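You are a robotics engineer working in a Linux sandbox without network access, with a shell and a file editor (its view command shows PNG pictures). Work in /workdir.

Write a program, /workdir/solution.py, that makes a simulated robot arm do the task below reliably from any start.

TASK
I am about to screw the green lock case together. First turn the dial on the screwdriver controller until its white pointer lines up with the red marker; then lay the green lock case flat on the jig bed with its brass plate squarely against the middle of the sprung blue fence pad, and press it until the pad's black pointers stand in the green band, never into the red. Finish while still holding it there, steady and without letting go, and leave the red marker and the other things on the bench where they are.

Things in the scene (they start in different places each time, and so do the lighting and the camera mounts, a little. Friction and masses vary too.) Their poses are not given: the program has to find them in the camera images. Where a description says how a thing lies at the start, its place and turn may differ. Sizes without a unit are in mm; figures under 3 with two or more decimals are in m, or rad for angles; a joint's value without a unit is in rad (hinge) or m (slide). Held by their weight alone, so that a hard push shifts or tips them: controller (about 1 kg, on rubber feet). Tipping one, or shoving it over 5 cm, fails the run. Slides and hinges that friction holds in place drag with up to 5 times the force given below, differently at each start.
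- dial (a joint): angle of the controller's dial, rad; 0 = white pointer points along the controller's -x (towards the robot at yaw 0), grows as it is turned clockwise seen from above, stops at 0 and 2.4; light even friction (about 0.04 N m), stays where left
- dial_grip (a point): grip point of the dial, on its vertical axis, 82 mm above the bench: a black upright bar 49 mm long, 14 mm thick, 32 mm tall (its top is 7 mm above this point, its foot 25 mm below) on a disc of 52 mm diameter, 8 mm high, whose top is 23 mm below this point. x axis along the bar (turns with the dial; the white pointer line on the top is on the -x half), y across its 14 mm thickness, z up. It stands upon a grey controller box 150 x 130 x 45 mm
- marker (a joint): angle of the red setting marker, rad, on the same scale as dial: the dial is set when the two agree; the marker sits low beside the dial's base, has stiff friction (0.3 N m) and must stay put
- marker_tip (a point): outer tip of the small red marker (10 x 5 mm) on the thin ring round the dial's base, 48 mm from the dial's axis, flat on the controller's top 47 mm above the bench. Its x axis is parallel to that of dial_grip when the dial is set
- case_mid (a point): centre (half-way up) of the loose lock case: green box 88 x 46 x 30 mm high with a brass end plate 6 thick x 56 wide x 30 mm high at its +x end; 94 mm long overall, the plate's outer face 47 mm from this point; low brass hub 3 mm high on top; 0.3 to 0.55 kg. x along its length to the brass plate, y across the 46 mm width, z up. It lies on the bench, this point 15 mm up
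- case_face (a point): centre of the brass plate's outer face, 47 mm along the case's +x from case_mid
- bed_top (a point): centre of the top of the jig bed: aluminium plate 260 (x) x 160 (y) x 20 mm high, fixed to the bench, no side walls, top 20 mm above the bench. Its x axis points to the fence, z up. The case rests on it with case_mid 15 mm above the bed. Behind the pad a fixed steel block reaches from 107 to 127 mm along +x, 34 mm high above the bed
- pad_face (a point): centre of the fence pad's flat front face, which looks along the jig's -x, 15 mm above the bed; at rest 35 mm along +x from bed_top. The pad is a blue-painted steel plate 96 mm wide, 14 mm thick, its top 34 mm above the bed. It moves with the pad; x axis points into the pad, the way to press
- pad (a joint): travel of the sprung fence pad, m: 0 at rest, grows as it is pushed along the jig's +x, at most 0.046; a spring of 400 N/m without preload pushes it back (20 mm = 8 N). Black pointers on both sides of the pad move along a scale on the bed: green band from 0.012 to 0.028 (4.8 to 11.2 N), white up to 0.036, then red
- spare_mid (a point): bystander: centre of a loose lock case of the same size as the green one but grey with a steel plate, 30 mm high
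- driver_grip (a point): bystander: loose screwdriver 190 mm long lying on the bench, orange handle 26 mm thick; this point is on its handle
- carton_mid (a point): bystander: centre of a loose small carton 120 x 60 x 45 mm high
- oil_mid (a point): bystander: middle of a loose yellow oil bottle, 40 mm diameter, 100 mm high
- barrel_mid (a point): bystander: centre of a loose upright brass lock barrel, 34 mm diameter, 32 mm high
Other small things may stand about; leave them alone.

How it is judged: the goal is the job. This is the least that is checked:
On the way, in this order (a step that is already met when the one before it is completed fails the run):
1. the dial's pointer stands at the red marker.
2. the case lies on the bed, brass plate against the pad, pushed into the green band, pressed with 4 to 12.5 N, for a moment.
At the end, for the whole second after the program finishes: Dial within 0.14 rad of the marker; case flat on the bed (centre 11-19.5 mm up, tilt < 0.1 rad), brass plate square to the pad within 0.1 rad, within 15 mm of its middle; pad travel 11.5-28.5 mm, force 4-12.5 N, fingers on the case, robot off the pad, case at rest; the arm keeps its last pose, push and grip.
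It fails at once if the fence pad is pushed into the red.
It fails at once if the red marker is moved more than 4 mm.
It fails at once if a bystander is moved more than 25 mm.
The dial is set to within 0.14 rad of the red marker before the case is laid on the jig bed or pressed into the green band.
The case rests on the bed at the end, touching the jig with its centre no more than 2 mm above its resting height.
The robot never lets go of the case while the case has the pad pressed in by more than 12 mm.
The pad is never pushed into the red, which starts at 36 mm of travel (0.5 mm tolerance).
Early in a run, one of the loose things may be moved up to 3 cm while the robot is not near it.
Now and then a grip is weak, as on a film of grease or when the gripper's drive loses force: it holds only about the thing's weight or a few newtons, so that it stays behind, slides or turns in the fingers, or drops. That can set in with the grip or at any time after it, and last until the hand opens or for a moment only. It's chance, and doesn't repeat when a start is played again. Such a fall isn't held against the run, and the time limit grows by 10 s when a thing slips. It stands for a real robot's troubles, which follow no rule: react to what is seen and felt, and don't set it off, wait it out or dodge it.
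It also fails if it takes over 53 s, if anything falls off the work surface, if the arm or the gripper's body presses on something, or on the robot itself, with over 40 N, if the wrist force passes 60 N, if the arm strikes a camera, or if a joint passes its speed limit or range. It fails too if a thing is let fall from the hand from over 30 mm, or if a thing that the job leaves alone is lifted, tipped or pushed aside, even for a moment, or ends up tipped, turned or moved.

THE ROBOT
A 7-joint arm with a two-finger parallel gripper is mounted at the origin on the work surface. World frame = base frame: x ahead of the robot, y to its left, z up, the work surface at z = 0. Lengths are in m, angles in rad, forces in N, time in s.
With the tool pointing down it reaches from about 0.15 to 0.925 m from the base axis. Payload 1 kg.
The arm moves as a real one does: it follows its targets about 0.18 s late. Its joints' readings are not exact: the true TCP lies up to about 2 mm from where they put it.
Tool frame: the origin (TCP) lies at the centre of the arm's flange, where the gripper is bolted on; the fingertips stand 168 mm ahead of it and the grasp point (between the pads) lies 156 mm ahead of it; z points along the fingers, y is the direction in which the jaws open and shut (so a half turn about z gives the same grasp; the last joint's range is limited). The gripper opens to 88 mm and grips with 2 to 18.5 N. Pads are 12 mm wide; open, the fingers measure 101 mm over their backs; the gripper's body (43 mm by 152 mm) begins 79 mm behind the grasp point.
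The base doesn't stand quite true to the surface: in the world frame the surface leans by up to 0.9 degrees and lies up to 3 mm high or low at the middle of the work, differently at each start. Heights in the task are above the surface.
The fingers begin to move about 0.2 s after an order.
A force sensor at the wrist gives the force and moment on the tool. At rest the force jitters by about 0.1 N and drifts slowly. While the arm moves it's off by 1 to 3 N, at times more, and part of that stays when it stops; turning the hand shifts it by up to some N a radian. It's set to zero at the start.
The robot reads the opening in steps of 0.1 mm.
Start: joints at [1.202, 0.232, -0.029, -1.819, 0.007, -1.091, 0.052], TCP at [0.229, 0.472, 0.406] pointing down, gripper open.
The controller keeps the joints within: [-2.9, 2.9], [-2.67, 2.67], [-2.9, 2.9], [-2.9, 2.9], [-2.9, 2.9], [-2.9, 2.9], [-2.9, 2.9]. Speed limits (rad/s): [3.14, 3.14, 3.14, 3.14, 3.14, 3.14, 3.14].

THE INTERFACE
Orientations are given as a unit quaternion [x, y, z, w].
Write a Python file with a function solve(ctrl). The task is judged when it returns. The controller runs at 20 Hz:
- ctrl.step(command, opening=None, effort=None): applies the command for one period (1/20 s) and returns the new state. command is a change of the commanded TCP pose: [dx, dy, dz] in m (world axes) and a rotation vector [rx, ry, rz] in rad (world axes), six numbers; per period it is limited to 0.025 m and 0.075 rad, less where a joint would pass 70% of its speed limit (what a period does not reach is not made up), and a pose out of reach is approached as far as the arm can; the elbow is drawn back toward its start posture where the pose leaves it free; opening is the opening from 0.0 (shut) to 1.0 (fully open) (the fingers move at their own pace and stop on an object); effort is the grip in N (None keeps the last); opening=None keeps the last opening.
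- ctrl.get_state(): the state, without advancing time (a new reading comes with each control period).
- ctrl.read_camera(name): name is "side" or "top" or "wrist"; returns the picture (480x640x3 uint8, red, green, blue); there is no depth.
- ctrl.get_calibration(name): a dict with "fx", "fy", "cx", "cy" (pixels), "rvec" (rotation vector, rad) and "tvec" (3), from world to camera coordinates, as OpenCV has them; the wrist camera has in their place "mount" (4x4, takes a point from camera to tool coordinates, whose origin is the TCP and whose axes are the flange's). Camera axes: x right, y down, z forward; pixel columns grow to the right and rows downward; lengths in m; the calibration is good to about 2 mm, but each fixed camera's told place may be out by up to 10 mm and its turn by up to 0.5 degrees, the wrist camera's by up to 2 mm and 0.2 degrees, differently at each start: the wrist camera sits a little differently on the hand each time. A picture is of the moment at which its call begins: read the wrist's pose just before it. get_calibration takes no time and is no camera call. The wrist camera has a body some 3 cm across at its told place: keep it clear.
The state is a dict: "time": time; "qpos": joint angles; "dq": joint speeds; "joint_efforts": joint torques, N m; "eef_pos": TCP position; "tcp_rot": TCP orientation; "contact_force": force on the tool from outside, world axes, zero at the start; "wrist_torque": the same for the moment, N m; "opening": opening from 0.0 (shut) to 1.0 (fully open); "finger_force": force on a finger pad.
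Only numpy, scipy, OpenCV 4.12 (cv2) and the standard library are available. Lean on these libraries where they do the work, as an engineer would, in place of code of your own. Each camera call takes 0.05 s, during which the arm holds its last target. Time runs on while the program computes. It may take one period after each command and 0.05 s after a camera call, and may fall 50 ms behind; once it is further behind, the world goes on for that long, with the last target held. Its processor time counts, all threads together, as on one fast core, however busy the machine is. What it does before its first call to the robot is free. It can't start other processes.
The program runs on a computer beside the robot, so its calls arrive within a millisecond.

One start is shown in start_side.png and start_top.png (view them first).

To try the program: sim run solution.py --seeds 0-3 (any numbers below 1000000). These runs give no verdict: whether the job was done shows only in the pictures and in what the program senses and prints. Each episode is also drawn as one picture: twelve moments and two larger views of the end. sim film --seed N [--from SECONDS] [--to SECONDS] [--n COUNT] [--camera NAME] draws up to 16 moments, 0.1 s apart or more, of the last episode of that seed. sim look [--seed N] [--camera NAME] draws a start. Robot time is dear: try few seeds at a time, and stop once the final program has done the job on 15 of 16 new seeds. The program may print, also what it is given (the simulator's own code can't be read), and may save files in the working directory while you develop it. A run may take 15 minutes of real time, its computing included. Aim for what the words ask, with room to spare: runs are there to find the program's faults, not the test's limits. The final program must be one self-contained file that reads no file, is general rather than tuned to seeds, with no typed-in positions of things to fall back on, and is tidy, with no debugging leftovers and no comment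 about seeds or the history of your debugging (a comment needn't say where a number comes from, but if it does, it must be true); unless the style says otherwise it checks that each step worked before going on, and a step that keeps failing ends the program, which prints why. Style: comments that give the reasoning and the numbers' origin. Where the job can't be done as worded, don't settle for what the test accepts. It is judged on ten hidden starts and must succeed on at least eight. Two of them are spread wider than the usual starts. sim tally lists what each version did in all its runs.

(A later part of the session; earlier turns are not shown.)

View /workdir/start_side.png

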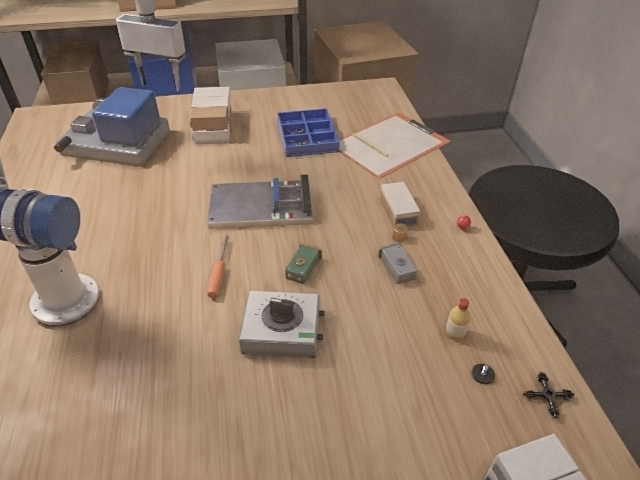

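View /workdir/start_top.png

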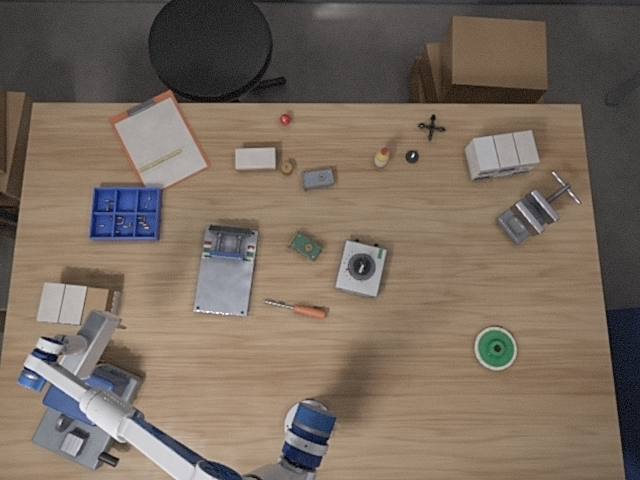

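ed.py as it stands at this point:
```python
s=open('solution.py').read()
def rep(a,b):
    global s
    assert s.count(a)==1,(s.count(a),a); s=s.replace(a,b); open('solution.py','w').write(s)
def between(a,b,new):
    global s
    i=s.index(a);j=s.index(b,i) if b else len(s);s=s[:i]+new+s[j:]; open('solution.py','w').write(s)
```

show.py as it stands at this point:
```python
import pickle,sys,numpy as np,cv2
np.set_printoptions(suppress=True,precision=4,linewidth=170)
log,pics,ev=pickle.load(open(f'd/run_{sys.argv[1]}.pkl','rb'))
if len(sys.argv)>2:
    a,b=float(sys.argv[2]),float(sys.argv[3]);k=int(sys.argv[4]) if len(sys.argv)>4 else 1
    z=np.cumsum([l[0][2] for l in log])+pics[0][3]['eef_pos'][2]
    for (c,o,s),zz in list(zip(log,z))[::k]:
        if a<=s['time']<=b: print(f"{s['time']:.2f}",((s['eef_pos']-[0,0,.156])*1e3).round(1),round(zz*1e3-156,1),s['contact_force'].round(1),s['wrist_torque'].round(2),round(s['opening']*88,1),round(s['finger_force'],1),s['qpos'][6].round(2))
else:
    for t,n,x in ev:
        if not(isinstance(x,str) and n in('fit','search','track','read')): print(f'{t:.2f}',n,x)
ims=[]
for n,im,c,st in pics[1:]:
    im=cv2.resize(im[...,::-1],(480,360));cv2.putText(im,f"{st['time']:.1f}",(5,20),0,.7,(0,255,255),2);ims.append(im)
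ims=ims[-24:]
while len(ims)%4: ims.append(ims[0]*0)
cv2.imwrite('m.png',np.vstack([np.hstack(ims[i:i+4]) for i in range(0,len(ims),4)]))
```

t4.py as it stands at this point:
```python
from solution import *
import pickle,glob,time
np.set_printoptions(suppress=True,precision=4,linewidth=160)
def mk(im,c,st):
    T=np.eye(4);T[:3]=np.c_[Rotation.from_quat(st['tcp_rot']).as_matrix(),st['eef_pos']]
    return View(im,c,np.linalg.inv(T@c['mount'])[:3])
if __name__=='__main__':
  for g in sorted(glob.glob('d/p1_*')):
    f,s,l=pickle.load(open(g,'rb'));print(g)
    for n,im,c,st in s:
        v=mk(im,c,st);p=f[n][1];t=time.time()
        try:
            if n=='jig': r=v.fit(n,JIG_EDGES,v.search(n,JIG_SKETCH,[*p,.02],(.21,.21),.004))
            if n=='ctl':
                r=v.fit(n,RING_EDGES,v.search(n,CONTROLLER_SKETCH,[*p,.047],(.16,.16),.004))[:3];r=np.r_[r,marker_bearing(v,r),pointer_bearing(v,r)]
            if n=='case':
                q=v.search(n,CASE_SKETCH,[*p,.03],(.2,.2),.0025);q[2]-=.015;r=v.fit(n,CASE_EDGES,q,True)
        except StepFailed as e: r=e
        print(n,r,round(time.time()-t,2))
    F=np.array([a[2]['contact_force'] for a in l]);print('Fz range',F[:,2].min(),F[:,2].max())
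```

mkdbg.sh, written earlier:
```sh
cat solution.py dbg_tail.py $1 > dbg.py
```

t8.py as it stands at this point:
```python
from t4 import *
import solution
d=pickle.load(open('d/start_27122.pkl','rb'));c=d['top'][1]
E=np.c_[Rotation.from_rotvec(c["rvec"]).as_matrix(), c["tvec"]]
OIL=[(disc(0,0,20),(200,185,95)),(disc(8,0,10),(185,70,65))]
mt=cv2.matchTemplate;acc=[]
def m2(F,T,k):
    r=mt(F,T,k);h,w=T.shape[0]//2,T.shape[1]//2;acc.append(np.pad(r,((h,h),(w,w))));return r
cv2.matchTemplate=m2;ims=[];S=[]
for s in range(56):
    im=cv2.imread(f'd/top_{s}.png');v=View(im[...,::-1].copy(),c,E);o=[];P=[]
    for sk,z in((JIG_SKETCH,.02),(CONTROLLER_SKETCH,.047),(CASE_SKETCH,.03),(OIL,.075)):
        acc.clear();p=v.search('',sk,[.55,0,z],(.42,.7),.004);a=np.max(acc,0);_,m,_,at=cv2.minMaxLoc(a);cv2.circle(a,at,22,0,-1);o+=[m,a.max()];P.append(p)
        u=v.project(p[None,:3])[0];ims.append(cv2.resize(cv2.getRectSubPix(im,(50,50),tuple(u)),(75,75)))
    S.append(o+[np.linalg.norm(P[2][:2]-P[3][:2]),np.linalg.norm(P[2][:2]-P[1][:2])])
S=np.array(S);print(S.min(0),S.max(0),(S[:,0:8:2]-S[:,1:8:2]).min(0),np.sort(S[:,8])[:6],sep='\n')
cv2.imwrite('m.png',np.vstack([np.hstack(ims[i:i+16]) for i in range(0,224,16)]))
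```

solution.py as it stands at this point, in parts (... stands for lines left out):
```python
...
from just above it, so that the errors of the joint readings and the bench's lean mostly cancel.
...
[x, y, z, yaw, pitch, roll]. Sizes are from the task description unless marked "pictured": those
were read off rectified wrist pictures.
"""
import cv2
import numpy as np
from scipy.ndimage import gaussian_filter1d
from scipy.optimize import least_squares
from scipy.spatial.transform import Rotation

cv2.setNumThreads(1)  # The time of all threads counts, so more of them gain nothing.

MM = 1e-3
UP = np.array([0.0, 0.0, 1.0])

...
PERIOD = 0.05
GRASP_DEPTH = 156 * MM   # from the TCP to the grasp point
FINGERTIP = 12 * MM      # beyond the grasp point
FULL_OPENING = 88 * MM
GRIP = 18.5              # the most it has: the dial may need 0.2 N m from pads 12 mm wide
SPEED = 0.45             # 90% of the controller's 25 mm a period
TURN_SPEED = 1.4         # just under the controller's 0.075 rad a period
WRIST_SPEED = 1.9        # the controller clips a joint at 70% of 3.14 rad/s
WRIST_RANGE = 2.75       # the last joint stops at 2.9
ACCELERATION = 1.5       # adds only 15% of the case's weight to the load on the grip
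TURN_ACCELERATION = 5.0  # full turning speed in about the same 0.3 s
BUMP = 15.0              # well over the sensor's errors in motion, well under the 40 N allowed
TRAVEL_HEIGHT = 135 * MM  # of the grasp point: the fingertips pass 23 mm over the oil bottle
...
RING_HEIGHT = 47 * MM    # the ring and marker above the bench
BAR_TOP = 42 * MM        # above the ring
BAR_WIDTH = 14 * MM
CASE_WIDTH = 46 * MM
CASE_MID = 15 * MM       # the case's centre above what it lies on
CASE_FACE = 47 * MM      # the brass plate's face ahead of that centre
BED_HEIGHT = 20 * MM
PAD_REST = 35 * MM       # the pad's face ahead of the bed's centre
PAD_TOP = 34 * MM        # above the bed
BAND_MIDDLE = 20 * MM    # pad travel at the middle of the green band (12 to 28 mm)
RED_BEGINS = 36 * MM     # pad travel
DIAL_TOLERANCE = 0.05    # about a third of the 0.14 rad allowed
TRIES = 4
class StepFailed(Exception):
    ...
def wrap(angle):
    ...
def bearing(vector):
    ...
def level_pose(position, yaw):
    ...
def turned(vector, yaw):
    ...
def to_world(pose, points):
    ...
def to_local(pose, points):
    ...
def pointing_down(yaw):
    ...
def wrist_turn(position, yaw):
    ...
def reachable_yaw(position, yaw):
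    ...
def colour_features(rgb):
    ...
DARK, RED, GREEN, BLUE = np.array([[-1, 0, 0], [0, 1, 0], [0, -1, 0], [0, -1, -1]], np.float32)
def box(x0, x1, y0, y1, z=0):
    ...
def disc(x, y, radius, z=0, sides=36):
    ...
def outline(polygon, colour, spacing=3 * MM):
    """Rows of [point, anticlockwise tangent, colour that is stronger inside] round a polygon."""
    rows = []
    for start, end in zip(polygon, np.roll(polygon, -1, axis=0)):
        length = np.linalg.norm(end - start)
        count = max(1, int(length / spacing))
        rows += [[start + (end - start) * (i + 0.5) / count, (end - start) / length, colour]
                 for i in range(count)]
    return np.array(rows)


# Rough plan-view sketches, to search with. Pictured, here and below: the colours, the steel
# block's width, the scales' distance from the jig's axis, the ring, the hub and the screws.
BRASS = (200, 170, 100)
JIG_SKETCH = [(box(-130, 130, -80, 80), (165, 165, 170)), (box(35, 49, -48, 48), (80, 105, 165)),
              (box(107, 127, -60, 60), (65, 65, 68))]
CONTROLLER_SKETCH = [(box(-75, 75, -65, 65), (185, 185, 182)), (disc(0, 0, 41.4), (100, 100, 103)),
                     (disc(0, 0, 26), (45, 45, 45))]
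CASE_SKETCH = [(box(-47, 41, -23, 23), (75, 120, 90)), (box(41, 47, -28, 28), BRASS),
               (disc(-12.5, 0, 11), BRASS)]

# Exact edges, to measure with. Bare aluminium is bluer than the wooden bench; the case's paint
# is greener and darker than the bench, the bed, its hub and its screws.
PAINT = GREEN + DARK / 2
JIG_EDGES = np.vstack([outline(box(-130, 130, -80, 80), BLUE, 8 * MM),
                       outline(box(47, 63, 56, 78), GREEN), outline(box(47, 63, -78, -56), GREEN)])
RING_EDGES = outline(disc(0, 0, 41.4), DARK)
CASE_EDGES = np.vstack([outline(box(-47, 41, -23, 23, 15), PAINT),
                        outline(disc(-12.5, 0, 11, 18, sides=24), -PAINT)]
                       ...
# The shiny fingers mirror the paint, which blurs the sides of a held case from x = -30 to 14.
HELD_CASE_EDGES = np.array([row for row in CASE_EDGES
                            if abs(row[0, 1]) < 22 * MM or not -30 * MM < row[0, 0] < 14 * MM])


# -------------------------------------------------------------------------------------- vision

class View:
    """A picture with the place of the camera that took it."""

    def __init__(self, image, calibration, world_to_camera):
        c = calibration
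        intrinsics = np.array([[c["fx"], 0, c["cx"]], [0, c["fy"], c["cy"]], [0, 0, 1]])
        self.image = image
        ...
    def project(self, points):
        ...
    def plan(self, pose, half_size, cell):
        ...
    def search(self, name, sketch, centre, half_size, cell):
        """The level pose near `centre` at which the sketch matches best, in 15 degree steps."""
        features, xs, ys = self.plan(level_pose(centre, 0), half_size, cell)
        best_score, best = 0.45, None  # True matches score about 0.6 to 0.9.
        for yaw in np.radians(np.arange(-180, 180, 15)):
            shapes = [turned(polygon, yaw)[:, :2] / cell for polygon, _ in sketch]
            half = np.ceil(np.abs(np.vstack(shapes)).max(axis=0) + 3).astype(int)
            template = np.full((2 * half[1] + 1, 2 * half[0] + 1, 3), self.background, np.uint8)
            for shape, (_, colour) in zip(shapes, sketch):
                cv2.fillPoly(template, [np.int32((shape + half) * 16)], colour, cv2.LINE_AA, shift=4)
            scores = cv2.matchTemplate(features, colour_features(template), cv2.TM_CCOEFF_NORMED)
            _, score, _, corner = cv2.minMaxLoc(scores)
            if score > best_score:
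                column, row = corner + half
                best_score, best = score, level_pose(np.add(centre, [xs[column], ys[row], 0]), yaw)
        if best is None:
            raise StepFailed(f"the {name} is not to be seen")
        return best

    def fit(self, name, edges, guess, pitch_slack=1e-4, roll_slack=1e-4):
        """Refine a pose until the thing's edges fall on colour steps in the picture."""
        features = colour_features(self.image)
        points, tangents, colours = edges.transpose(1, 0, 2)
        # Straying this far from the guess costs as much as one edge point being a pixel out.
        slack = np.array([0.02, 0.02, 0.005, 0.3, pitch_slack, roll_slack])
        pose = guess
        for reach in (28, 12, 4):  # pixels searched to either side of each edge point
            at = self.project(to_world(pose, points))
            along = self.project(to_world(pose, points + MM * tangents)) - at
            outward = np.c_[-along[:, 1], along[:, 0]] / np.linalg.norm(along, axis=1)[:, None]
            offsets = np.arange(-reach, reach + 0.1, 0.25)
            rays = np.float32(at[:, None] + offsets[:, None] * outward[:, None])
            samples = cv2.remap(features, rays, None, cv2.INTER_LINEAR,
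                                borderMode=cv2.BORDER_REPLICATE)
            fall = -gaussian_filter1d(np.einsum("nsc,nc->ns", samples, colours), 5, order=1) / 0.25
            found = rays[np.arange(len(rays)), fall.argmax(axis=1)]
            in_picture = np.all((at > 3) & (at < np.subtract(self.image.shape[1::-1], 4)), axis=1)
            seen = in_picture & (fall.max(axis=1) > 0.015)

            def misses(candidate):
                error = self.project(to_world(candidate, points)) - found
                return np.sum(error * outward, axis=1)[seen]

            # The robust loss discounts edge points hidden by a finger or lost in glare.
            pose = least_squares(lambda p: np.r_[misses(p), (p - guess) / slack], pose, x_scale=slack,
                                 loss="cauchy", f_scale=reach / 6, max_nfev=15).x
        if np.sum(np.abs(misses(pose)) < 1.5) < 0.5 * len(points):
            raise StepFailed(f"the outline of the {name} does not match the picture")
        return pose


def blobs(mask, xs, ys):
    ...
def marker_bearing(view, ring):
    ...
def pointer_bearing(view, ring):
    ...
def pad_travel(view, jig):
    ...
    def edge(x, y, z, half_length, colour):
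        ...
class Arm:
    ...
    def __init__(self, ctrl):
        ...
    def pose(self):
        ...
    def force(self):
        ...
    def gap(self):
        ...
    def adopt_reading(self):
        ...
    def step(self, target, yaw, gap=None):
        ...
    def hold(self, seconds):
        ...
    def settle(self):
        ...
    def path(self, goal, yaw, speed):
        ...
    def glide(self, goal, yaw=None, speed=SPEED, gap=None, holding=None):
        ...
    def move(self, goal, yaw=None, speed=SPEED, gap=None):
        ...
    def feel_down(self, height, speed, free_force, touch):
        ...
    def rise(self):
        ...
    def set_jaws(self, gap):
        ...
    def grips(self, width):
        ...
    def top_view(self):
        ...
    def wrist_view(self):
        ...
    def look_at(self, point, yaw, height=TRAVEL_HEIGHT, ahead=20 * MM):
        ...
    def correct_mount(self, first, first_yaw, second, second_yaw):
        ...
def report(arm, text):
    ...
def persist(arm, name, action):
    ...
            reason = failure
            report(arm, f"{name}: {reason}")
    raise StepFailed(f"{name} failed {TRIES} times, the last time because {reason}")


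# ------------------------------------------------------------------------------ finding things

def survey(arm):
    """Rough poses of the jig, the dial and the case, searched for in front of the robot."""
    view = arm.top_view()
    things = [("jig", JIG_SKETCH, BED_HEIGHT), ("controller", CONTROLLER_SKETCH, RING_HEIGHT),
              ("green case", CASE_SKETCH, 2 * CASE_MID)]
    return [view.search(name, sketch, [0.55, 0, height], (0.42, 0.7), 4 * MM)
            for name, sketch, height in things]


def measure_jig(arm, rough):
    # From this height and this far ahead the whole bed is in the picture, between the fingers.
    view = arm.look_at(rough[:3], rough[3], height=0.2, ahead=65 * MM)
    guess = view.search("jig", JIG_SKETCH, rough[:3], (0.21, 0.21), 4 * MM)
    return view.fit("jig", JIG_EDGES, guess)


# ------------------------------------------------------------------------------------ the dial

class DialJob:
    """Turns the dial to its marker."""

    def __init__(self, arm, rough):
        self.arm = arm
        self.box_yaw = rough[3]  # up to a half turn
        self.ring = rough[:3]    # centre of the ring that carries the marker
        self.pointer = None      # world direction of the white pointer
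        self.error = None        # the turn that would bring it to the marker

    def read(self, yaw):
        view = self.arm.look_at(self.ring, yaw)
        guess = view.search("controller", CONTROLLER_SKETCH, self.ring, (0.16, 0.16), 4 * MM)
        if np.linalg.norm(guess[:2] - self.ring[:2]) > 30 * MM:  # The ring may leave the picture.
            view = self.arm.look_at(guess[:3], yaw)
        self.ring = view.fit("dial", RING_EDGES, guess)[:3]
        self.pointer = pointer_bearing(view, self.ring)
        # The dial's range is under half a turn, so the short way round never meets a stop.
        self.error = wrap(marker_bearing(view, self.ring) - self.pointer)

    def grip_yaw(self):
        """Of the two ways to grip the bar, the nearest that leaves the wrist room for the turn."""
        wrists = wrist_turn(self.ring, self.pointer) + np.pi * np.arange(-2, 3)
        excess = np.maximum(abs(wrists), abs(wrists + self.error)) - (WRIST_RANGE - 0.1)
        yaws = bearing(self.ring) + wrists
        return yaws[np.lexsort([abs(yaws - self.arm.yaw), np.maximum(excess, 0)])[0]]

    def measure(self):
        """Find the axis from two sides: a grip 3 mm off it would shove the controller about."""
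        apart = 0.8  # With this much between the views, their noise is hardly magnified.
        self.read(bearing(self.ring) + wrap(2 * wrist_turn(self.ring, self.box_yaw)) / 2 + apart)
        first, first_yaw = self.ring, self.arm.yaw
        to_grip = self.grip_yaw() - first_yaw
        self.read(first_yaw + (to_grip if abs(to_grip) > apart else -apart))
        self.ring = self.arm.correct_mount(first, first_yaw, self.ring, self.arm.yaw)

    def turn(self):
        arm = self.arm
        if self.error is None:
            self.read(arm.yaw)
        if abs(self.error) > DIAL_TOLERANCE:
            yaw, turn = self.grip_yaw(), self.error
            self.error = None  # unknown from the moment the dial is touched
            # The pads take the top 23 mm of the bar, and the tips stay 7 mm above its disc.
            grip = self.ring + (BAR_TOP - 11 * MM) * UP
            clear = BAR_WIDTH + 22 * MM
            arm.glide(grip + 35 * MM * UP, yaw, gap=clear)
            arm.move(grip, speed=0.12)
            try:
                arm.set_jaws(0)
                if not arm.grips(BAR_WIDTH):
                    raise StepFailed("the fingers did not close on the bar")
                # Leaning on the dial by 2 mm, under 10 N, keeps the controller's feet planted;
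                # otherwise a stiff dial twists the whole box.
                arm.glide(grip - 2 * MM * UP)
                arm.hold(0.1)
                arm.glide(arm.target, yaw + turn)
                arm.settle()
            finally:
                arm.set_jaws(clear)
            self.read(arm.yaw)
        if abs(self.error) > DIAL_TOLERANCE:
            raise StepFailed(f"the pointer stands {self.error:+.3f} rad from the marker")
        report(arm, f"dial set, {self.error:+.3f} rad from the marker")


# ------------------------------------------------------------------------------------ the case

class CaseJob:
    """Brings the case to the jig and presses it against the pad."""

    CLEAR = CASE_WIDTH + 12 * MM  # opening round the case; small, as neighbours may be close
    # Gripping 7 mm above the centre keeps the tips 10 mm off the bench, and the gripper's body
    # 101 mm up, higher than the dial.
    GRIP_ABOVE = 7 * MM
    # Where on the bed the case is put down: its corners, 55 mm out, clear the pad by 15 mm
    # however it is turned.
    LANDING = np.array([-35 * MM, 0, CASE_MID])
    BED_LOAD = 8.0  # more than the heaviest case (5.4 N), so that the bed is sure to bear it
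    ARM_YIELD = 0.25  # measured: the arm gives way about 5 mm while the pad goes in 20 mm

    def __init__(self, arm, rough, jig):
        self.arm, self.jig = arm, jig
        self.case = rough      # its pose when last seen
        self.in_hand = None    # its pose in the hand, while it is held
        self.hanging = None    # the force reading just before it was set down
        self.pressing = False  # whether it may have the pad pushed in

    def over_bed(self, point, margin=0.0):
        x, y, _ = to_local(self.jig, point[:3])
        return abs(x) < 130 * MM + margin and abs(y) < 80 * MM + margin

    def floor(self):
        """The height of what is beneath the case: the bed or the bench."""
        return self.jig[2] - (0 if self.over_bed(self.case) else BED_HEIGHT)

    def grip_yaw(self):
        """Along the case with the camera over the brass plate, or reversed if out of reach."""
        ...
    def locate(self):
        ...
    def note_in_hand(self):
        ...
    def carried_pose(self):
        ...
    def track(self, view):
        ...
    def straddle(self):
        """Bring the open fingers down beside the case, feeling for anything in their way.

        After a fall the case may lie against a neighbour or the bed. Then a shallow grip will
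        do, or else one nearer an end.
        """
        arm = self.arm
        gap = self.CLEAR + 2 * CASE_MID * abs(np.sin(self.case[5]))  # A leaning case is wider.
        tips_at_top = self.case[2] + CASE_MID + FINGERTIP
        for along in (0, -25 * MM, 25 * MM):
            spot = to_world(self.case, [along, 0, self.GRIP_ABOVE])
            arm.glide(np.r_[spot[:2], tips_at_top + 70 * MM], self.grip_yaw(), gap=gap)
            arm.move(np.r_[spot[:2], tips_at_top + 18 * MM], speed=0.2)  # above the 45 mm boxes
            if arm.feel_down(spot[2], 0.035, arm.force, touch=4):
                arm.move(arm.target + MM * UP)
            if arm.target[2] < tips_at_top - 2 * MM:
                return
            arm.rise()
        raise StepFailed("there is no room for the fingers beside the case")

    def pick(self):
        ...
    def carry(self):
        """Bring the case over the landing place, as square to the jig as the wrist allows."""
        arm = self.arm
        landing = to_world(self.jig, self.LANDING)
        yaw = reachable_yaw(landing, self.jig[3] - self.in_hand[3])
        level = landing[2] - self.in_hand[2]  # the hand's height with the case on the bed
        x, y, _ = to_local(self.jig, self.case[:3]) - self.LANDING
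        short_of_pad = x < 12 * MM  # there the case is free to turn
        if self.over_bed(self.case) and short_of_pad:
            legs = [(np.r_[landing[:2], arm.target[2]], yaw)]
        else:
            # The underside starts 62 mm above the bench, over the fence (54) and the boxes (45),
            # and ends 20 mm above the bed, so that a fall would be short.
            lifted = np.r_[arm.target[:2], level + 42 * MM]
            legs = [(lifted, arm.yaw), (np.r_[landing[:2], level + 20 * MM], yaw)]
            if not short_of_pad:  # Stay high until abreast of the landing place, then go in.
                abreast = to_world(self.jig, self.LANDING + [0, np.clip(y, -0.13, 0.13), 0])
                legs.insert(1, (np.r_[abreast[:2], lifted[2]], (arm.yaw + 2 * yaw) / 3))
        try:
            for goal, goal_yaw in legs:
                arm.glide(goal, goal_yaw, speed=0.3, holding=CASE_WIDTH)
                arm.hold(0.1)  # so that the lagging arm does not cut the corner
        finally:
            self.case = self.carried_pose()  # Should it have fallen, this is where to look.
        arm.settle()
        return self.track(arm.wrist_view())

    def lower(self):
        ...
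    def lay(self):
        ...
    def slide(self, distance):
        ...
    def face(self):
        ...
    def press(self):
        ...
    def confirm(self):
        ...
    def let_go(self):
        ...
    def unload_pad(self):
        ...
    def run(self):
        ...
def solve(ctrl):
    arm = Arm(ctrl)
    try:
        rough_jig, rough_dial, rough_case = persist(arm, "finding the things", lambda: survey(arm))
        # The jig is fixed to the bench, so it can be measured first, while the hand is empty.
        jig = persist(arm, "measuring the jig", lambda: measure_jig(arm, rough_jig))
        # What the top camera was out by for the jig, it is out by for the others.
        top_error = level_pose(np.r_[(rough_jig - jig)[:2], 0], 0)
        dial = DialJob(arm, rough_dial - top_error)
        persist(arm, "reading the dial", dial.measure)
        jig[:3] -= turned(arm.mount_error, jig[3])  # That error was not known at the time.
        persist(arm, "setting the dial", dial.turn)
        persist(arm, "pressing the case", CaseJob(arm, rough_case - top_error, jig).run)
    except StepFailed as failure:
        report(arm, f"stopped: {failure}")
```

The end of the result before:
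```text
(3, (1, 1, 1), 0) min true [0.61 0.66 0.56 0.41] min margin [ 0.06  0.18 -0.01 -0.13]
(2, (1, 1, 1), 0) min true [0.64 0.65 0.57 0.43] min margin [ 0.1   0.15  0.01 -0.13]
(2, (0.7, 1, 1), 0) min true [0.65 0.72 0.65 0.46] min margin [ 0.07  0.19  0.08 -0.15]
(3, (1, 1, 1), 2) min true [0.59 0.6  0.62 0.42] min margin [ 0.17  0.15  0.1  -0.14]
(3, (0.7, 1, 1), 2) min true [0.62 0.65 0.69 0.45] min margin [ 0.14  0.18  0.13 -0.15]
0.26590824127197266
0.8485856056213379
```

```bash
cd /workdir; python3 - <<'E'
from ed import *
between("        features, xs, ys = self.plan(level_pose(centre, 0)","            _, score, _, corner",'''        weights = np.float32([0.7, 1, 1])  # Cast shadows make brightness count for less here.
        features, xs, ys = self.plan(level_pose(centre, 0), half_size, cell)
        features *= weights
        best_score, best = 0.45, None  # True matches score about 0.6 to 0.9.
        for yaw in np.radians(np.arange(-180, 180, 15)):
            shapes = [turned(polygon, yaw)[:, :2] / cell for polygon, _ in sketch]
            half = np.ceil(np.abs(np.vstack(shapes)).max(axis=0) + 3).astype(int)
            template = np.full((2 * half[1] + 1, 2 * half[0] + 1, 3), self.background, np.uint8)
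            mask = np.zeros(template.shape[:2], np.uint8)
            for shape, (_, colour) in zip(shapes, sketch):
                corners = [np.int32((shape + half) * 16)]
                cv2.fillPoly(template, corners, colour, cv2.LINE_AA, shift=4)
                cv2.fillPoly(mask, corners, 1, shift=4)
            # Only the thing and a rim of bench count: a larger thing of its colour scores low.
            mask = cv2.dilate(mask, cv2.getStructuringElement(cv2.MORPH_ELLIPSE, (7, 7)))
            scores = correlation(features, colour_features(template) * weights, mask)
''')
rep("class View:",'''def correlation(image, template, mask):
    """Normalised correlation under a mask. Unlike OpenCV's own, it is 0 where the image is flat."""
    weight = np.float32(mask / mask.sum())
    deviation = template - np.float32(cv2.mean(template, mask)[:3])
    covariance = cv2.matchTemplate(image, deviation * weight[..., None], cv2.TM_CCORR)
    variance = cv2.matchTemplate(np.sum(image ** 2, axis=2), weight, cv2.TM_CCORR)
    for channel in cv2.split(image):
        variance -= cv2.matchTemplate(channel, weight, cv2.TM_CCORR) ** 2
    return covariance / np.sqrt(np.maximum(variance, 1e-4) * np.sum(deviation ** 2 * weight[..., None]))


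class View:''')
rep('''               (disc(-12.5, 0, 11), BRASS)]
''','''               (disc(-12.5, 0, 11), BRASS)]
OIL_SKETCH = [(disc(-14, 0, 19), (190, 185, 175)), (disc(0, 0, 18), (200, 185, 95)),
              (disc(14, 0, 10), (185, 70, 65))]  # label, shoulder and cap, seen at a slant
''')
rep('''    return [view.search(name, sketch, [0.55, 0, height], (0.42, 0.7), 4 * MM)
            for name, sketch, height in things]
''','''    jig, dial, case = (view.search(name, sketch, [0.55, 0, height], (0.42, 0.7), 4 * MM)
                       for name, sketch, height in things)
    try:
        tall = [view.search("oil bottle", OIL_SKETCH, np.r_[case[:2], 70 * MM], (0.25, 0.3), 4 * MM)]
    except StepFailed:  # It only matters if it stands near the case.
        tall = []
    return jig, dial, case, tall
''')
rep('''"""Rough poses of the jig, the dial and the case, searched for in front of the robot."""''','''"""Rough poses of the jig, the dial, the case, and a list of tall bystanders near the case.

    The search covers the bench in front of the robot, out to the arm's reach.
    """''')
rep("rough_jig, rough_dial, rough_case = persist(arm, \"finding the things\", lambda: survey(arm))","rough_jig, rough_dial, rough_case, tall = persist(arm, "the survey", lambda: survey(arm))")
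rep('''        persist(arm, "pressing the case", CaseJob(arm, rough_case - top_error, jig).run)''','''        tall = [dial.ring[:2]] + [(pose - top_error)[:2] for pose in tall]
        persist(arm, "pressing the case", CaseJob(arm, rough_case - top_error, jig, tall).run)''')
rep('''rough, jig):
        self.arm, self.jig = arm, jig
''','''rough, jig, tall):
        self.arm, self.jig = arm, jig
        self.tall = tall       # x and y of things too tall for the usual carrying height
''')
rep('''(arm.yaw + 2 * yaw) / 3))
''','''(arm.yaw + 2 * yaw) / 3))
            # 95 mm is the case's 55, a tall thing's 25 and 15 to spare; 112 clears the bottle.
            route = np.vstack([np.linspace(a[:2], b[:2]) for (a, _), (b, _) in zip(legs, legs[1:])])
            if cdist(route, self.tall).min() < 95 * MM:
                high = level - BED_HEIGHT + 112 * MM
                legs = [(np.r_[goal[:2], high], goal_yaw) for goal, goal_yaw in legs] + legs[-1:]
''')
rep("from scipy.spatial.transform","from scipy.spatial.distance import cdist\nfrom scipy.spatial.transform")
rep('''    # Gripping 7 mm above the centre keeps the tips 10 mm off the bench, and the gripper's body
    # 101 mm up, higher than the dial.
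    GRIP_ABOVE = 7 * MM''','''    # Gripping 9 mm above the centre leaves 18 mm of the case between the pads, and keeps the
    # gripper's body 103 mm up, higher than the dial and the oil bottle.
    GRIP_ABOVE = 9 * MM''')
rep("ARM_YIELD = 0.25  # measured: the arm gives way about 5 mm","ARM_YIELD = 0.35  # measured: the arm gives way about 7 mm")
rep("tips_at_top + 70 * MM","tips_at_top + 80 * MM")
between("    def over_bed(","    def floor(",'''    def over_bed(self):
        x, y, _ = to_local(self.jig, self.case[:3])
        return abs(x) < 130 * MM and abs(y) < 80 * MM

''')
import ed
open('solution.py','w').write(ed.s.replace("self.over_bed(self.case)","self.over_bed()"))
E
sed -i 's/^OIL=.*/OIL=OIL_SKETCH/; s/^mt=cv2.matchTemplate/mt=solution.correlation/; s/^cv2.matchTemplate=m2/solution.correlation=m2/' t8.py; python3 t8.py
```

View /workdir/m.png

```text
  File "<stdin>", line 50
    rep("rough_jig, rough_dial, rough_case = persist(arm, \"finding the things\", lambda: survey(arm))","rough_jig, rough_dial, rough_case, tall = persist(arm, "the survey", lambda: survey(arm))")
                                                                                                        ^^^^^^^^^^^^^^^^^^^^^^^^^^^^^^^^^^^^^^^^^^^^^^^^^^^^^^^^^^^^
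SyntaxError: invalid syntax. Perhaps you forgot a comma?
Traceback (most recent call last):
  File "/workdir/t8.py", line 5, in <module>
    OIL=OIL_SKETCH
        ^^^^^^^^^^
NameError: name 'OIL_SKETCH' is not defined. Did you mean: 'JIG_SKETCH'?
```

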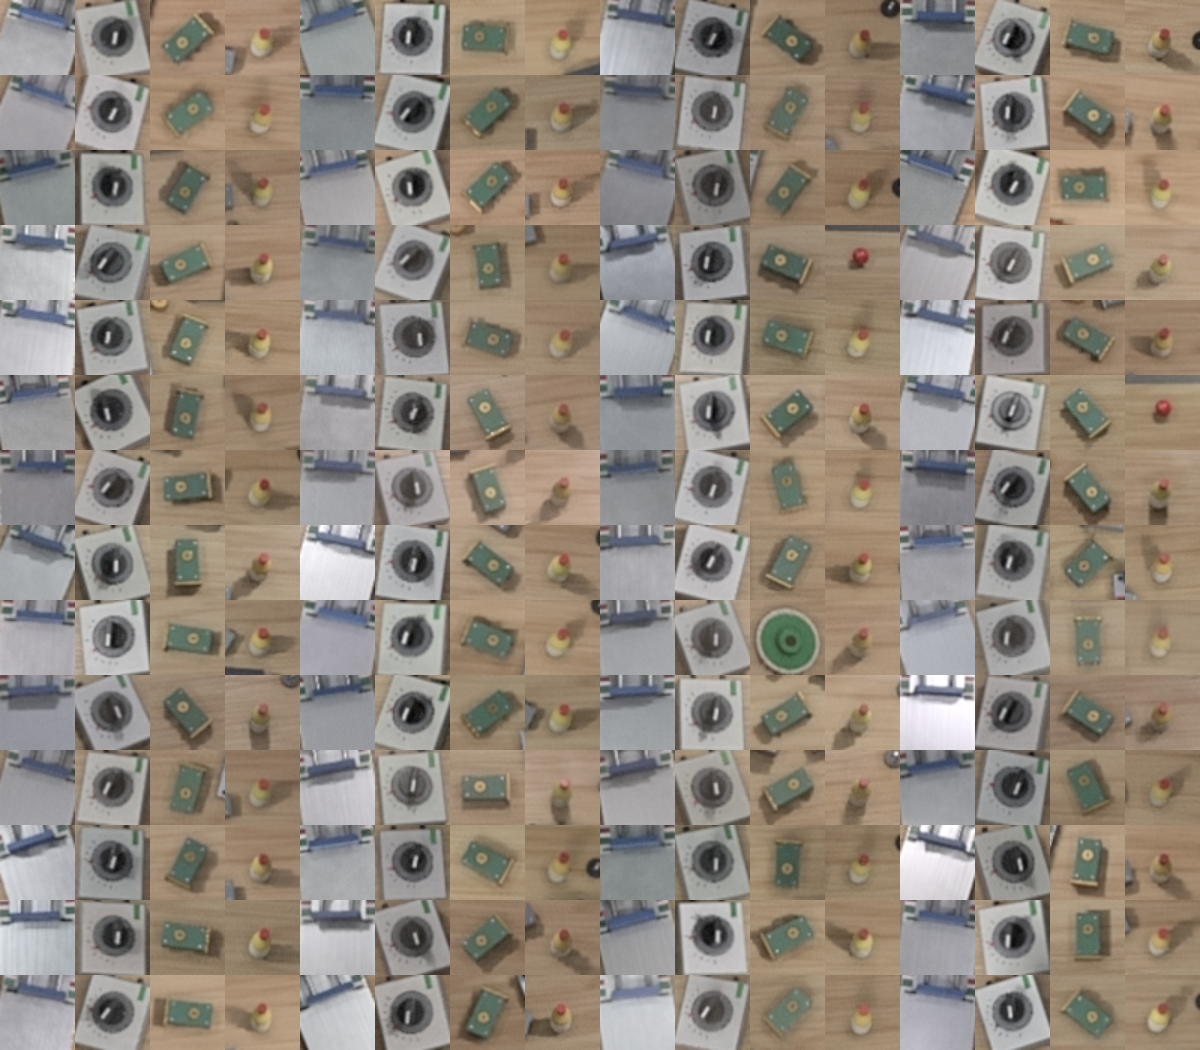

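```bash
cd /workdir; python3 - <<'E'
from ed import *
between("        features, xs, ys = self.plan(level_pose(centre, 0)","            _, score, _, corner",'''        weights = np.float32([0.7, 1, 1])  # Cast shadows make brightness count for less here.
        features, xs, ys = self.plan(level_pose(centre, 0), half_size, cell)
        features *= weights
        features[::2, ::2] += 0.01  # Blank parts, beyond the picture, would give a score of 0 / 0.
        best_score, best = 0.45, None  # True matches score about 0.6 to 0.9.
        for yaw in np.radians(np.arange(-180, 180, 15)):
            shapes = [turned(polygon, yaw)[:, :2] / cell for polygon, _ in sketch]
            half = np.ceil(np.abs(np.vstack(shapes)).max(axis=0) + 3).astype(int)
            template = np.full((2 * half[1] + 1, 2 * half[0] + 1, 3), self.background, np.uint8)
            mask = np.zeros(template.shape[:2], np.uint8)
            for shape, (_, colour) in zip(shapes, sketch):
                corners = [np.int32((shape + half) * 16)]
                cv2.fillPoly(template, corners, colour, cv2.LINE_AA, shift=4)
                cv2.fillPoly(mask, corners, 1, shift=4)
            # Only the thing and a rim of bench count: a larger thing of its colour scores low.
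            mask = cv2.dilate(mask, cv2.getStructuringElement(cv2.MORPH_ELLIPSE, (7, 7)))
            scores = cv2.matchTemplate(features, colour_features(template) * weights,
                                       cv2.TM_CCOEFF_NORMED, mask=mask)
''')
rep('''               (disc(-12.5, 0, 11), BRASS)]
''','''               (disc(-12.5, 0, 11), BRASS)]
OIL_SKETCH = [(disc(-14, 0, 19), (190, 185, 175)), (disc(0, 0, 18), (200, 185, 95)),
              (disc(14, 0, 10), (185, 70, 65))]  # label, shoulder and cap, seen at a slant
''')
between("def survey(","def measure_jig",'''def survey(arm):
    """Rough poses of the jig, the dial and the case, and a list of those of tall bystanders."""
    view = arm.top_view()

    def find(name, sketch, height):  # anywhere in front of the robot, out to the arm's reach
        return view.search(name, sketch, [0.55, 0, height], (0.42, 0.7), 4 * MM)

    try:
        tall = [find("oil bottle", OIL_SKETCH, 70 * MM)]
    except StepFailed:  # The job can be done without it.
        tall = []
    return (find("jig", JIG_SKETCH, BED_HEIGHT), find("controller", CONTROLLER_SKETCH, RING_HEIGHT),
            find("green case", CASE_SKETCH, 2 * CASE_MID), tall)


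''')
rep('rough_case = persist(arm, "finding the things",','rough_case, tall = persist(arm, "the survey",')
rep('''        persist(arm, "pressing the case", CaseJob(arm, rough_case - top_error, jig).run)''','''        tall = [dial.ring[:2]] + [(pose - top_error)[:2] for pose in tall]
        persist(arm, "pressing the case", CaseJob(arm, rough_case - top_error, jig, tall).run)''')
rep('''rough, jig):
        self.arm, self.jig = arm, jig
''','''rough, jig, tall):
        self.arm, self.jig = arm, jig
        self.tall = tall       # x and y of things too tall for the usual carrying height
''')
rep('''(arm.yaw + 2 * yaw) / 3))
''','''(arm.yaw + 2 * yaw) / 3))
            # 95 mm is the case's 55, a tall thing's 25 and 15 to spare; 112 clears the bottle.
            route = np.vstack([np.linspace(a[:2], b[:2]) for (a, _), (b, _) in zip(legs, legs[1:])])
            if cdist(route, self.tall).min() < 95 * MM:
                high = level - BED_HEIGHT + 112 * MM
                legs = [(np.r_[goal[:2], high], goal_yaw) for goal, goal_yaw in legs] + legs[-1:]
''')
rep("from scipy.spatial.transform","from scipy.spatial.distance import cdist\nfrom scipy.spatial.transform")
rep('''    # Gripping 7 mm above the centre keeps the tips 10 mm off the bench, and the gripper's body
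    # 101 mm up, higher than the dial.
    GRIP_ABOVE = 7 * MM''','''    # Gripping 9 mm above the centre leaves 18 mm of the case between the pads, and keeps the
    # gripper's body 103 mm up, higher than the dial and the oil bottle.
    GRIP_ABOVE = 9 * MM''')
rep("ARM_YIELD = 0.25  # measured: the arm gives way about 5 mm","ARM_YIELD = 0.35  # measured: the arm gives way about 7 mm")
rep("tips_at_top + 70 * MM","tips_at_top + 80 * MM")
between("    def over_bed(","    def floor(",'''    def over_bed(self):
        x, y, _ = to_local(self.jig, self.case[:3])
        return abs(x) < 130 * MM and abs(y) < 80 * MM

''')
import ed
open('solution.py','w').write(ed.s.replace("self.over_bed(self.case)","self.over_bed()"))
E
sed -i 's/^mt=solution.correlation/mt=cv2.matchTemplate/; s/^solution.correlation=m2/cv2.matchTemplate=m2/; s/def m2(F,T,k)/def m2(F,T,k,mask)/; s/r=mt(F,T,k)/r=mt(F,T,k,mask=mask)/' t8.py; python3 t8.py
```

View /workdir/m.png

```text
[0.6266 0.4157 0.6517 0.4021 0.6835 0.3958 0.6118 0.5035 0.1163 0.1539]
[0.8362 0.5199 0.8018 0.538  0.8008 0.5872 0.8991 0.6381 0.4724 0.4851]
[0.144  0.1787 0.1317 0.0238]
[0.1163 0.1306 0.1498 0.1592 0.1843 0.1986]
```

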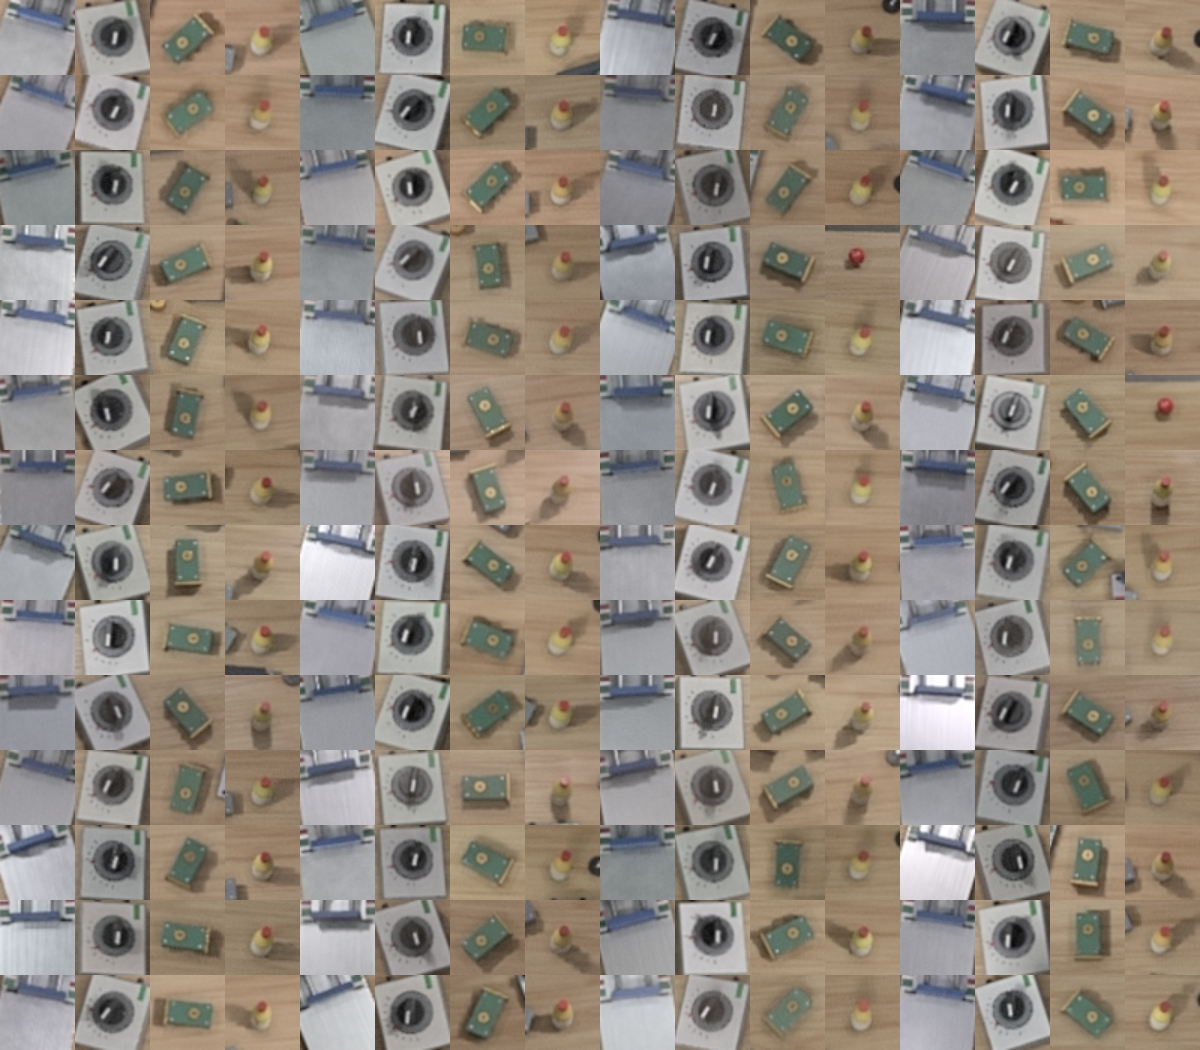

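```bash
cd /workdir; sh mkdbg.sh; sim run dbg.py --seeds 8,23,34,39 2>&1 | grep -v drawn
```

```text
seed 8: ran (26.95 s, 3.7 s of it while the program computed)
  peaks (forces smoothed over 0.04 s; joint_speed as a share of its limit): {'wrist_N': 14.16, 'joint_speed': 0.41}
  printed:
     13.6 s  dial set, +0.010 rad from the marker
     25.6 s  holding the case: pad at 21.0 mm, push 9.1 N, 9.9 N on the bed, +1.7 mm off the middle, skew +0.001 rad, tilt 0.015 rad, creep 0.1 mm
    tag 8311
seed 23: ran (32.85 s, 4.1 s of it while the program computed)
  peaks (forces smoothed over 0.04 s; joint_speed as a share of its limit): {'wrist_N': 12.4, 'joint_speed': 0.58}
  printed:
     13.5 s  dial set, -0.003 rad from the marker
     18.9 s  pressing the case: the case slipped 10 mm as it was lifted
     31.4 s  holding the case: pad at 19.3 mm, push 9.6 N, 8.7 N on the bed, +1.8 mm off the middle, skew +0.005 rad, tilt 0.006 rad, creep 0.2 mm
    tag 25639
seed 34: ran (27.74 s, 3.84 s of it while the program computed)
  peaks (forces smoothed over 0.04 s; joint_speed as a share of its limit): {'wrist_N': 14.6, 'joint_speed': 0.49}
  printed:
     13.9 s  dial set, -0.004 rad from the marker
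     26.4 s  holding the case: pad at 20.1 mm, push 10.3 N, 12.0 N on the bed, +0.3 mm off the middle, skew +0.005 rad, tilt 0.015 rad, creep 0.1 mm
    tag 24046
seed 39: ran (29.87 s, 4.08 s of it while the program computed)
  peaks (forces smoothed over 0.04 s; joint_speed as a share of its limit): {'wrist_N': 14.07, 'joint_speed': 0.57}
  printed:
     14.9 s  dial set, -0.007 rad from the marker
     28.5 s  holding the case: pad at 19.3 mm, push 9.9 N, 14.5 N on the bed, -1.0 mm off the middle, skew +0.002 rad, tilt 0.007 rad, creep 0.2 mm
    tag 12801
4 run
```

```bash
cd /workdir; for t in 8311 24046 12801 25639; do python3 show.py $t | grep -E " read |mount \["; done; cat > t10.py <<'E'
# inlier share of every logged fit, and the pointer's threshold behaviour
from t4 import *
import solution,inspect,textwrap
src=textwrap.dedent(inspect.getsource(View.fit)).replace("    if np.sum(","    return np.sum(np.abs(misses(pose)) < 1.5)/len(points)\n    if np.sum(")
exec(src,solution.__dict__)
import sys
for g in sys.argv[1:]:
    log,pics,ev=pickle.load(open(f'd/run_{g}.pkl','rb'));tp=[t for t,k,x in ev if k=='pick'][0];o=[]
    for i,(n,im,c,st) in enumerate(pics):
        f=[x for t,k,x in ev if k=='fit' and not isinstance(x,str) and abs(t-st['time'])<.03]
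        if not f: continue
        M=JIG_EDGES if i==1 else RING_EDGES if st['time']<tp+.1 else CASE_EDGES if st['opening']>.9 else HELD_CASE_EDGES
        o.append(solution.fit(mk(im,c,st),'',M,f[0]))
    print(g,np.round(o,2))
E
python3 t10.py 8311 24046 12801 25639 1373 27122 37440 29598 11431 27068
```

View /workdir/m.png

```text
6.80 read [ 0.5403 -0.3171  0.0465  2.8672 -0.8535]
8.45 read [ 0.5421 -0.3156  0.0464  2.8685 -0.8559]
8.45 correct_mount [0.001 0.002 0.   ]
13.60 read [ 0.5424 -0.3179  0.0462  1.9972  0.0097]
6.98 read [ 0.5376 -0.3156  0.0426  3.038  -1.0604]
8.69 read [ 0.5389 -0.3127  0.0424  3.0382 -1.0612]
8.69 correct_mount [0.0018 0.0023 0.    ]
13.94 read [ 0.5406 -0.3153  0.0426  1.9828 -0.0039]
8.30 read [ 0.5335  0.3368  0.0512  2.6911 -1.0913]
9.94 read [ 0.5343  0.3367  0.0513  2.6924 -1.0909]
9.94 correct_mount [-0.0002  0.0009  0.    ]
14.93 read [ 0.5338  0.336   0.0514  1.6069 -0.007 ]
6.88 read [ 0.6502 -0.2379  0.0527  2.7587 -0.9639]
8.43 read [ 0.6513 -0.237   0.0526  2.7597 -0.9629]
8.43 correct_mount [0.001  0.0013 0.    ]
13.53 read [ 0.6516 -0.2385  0.0525  1.7973 -0.0031]
8311 [0.8  0.99 0.99 0.96 1.   0.96 0.94 0.95 0.96 0.96 0.96]
24046 [0.74 0.99 0.97 0.97 0.99 0.96 0.95 0.97 0.97 0.94 0.95]
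12801 [0.82 0.99 0.94 0.97 0.98 0.99 0.96 0.96 0.94 0.99 0.96 0.96]
25639 [0.82 0.9  0.89 0.94 0.96 0.99 1.   0.99 0.98 0.98 0.97 0.96 0.93 0.97]
1373 [0.82 0.97 0.99 0.99 0.97 1.   1.   0.95 0.95 0.95 0.93 0.96 0.96]
27122 [0.78 0.9  0.97 0.99 1.   0.99 0.99 1.   0.99 0.98 0.99 1.   0.98 0.99]
37440 [0.81 0.97 0.9  0.92 1.   1.   0.91 0.89 1.   0.97 0.95 0.98 0.98 0.97 0.97]
29598 [0.85 0.99 0.99 0.99 1.   0.99 0.89 0.86 0.99 0.93 0.92 0.97 0.91 0.88 0.89]
11431 [0.82 0.93 0.99 0.99 1.   0.98 0.96 0.99 0.94 0.96 0.97 0.97 0.93 0.98 0.95 1.   1.   0.97 0.98 0.98 0.97 0.97 0.97]
27068 [0.84 0.97 0.94 0.96 1.   0.99 0.97 0.93 0.98 0.97 0.98 0.99 1.   0.98 0.94 0.94 0.95]
```

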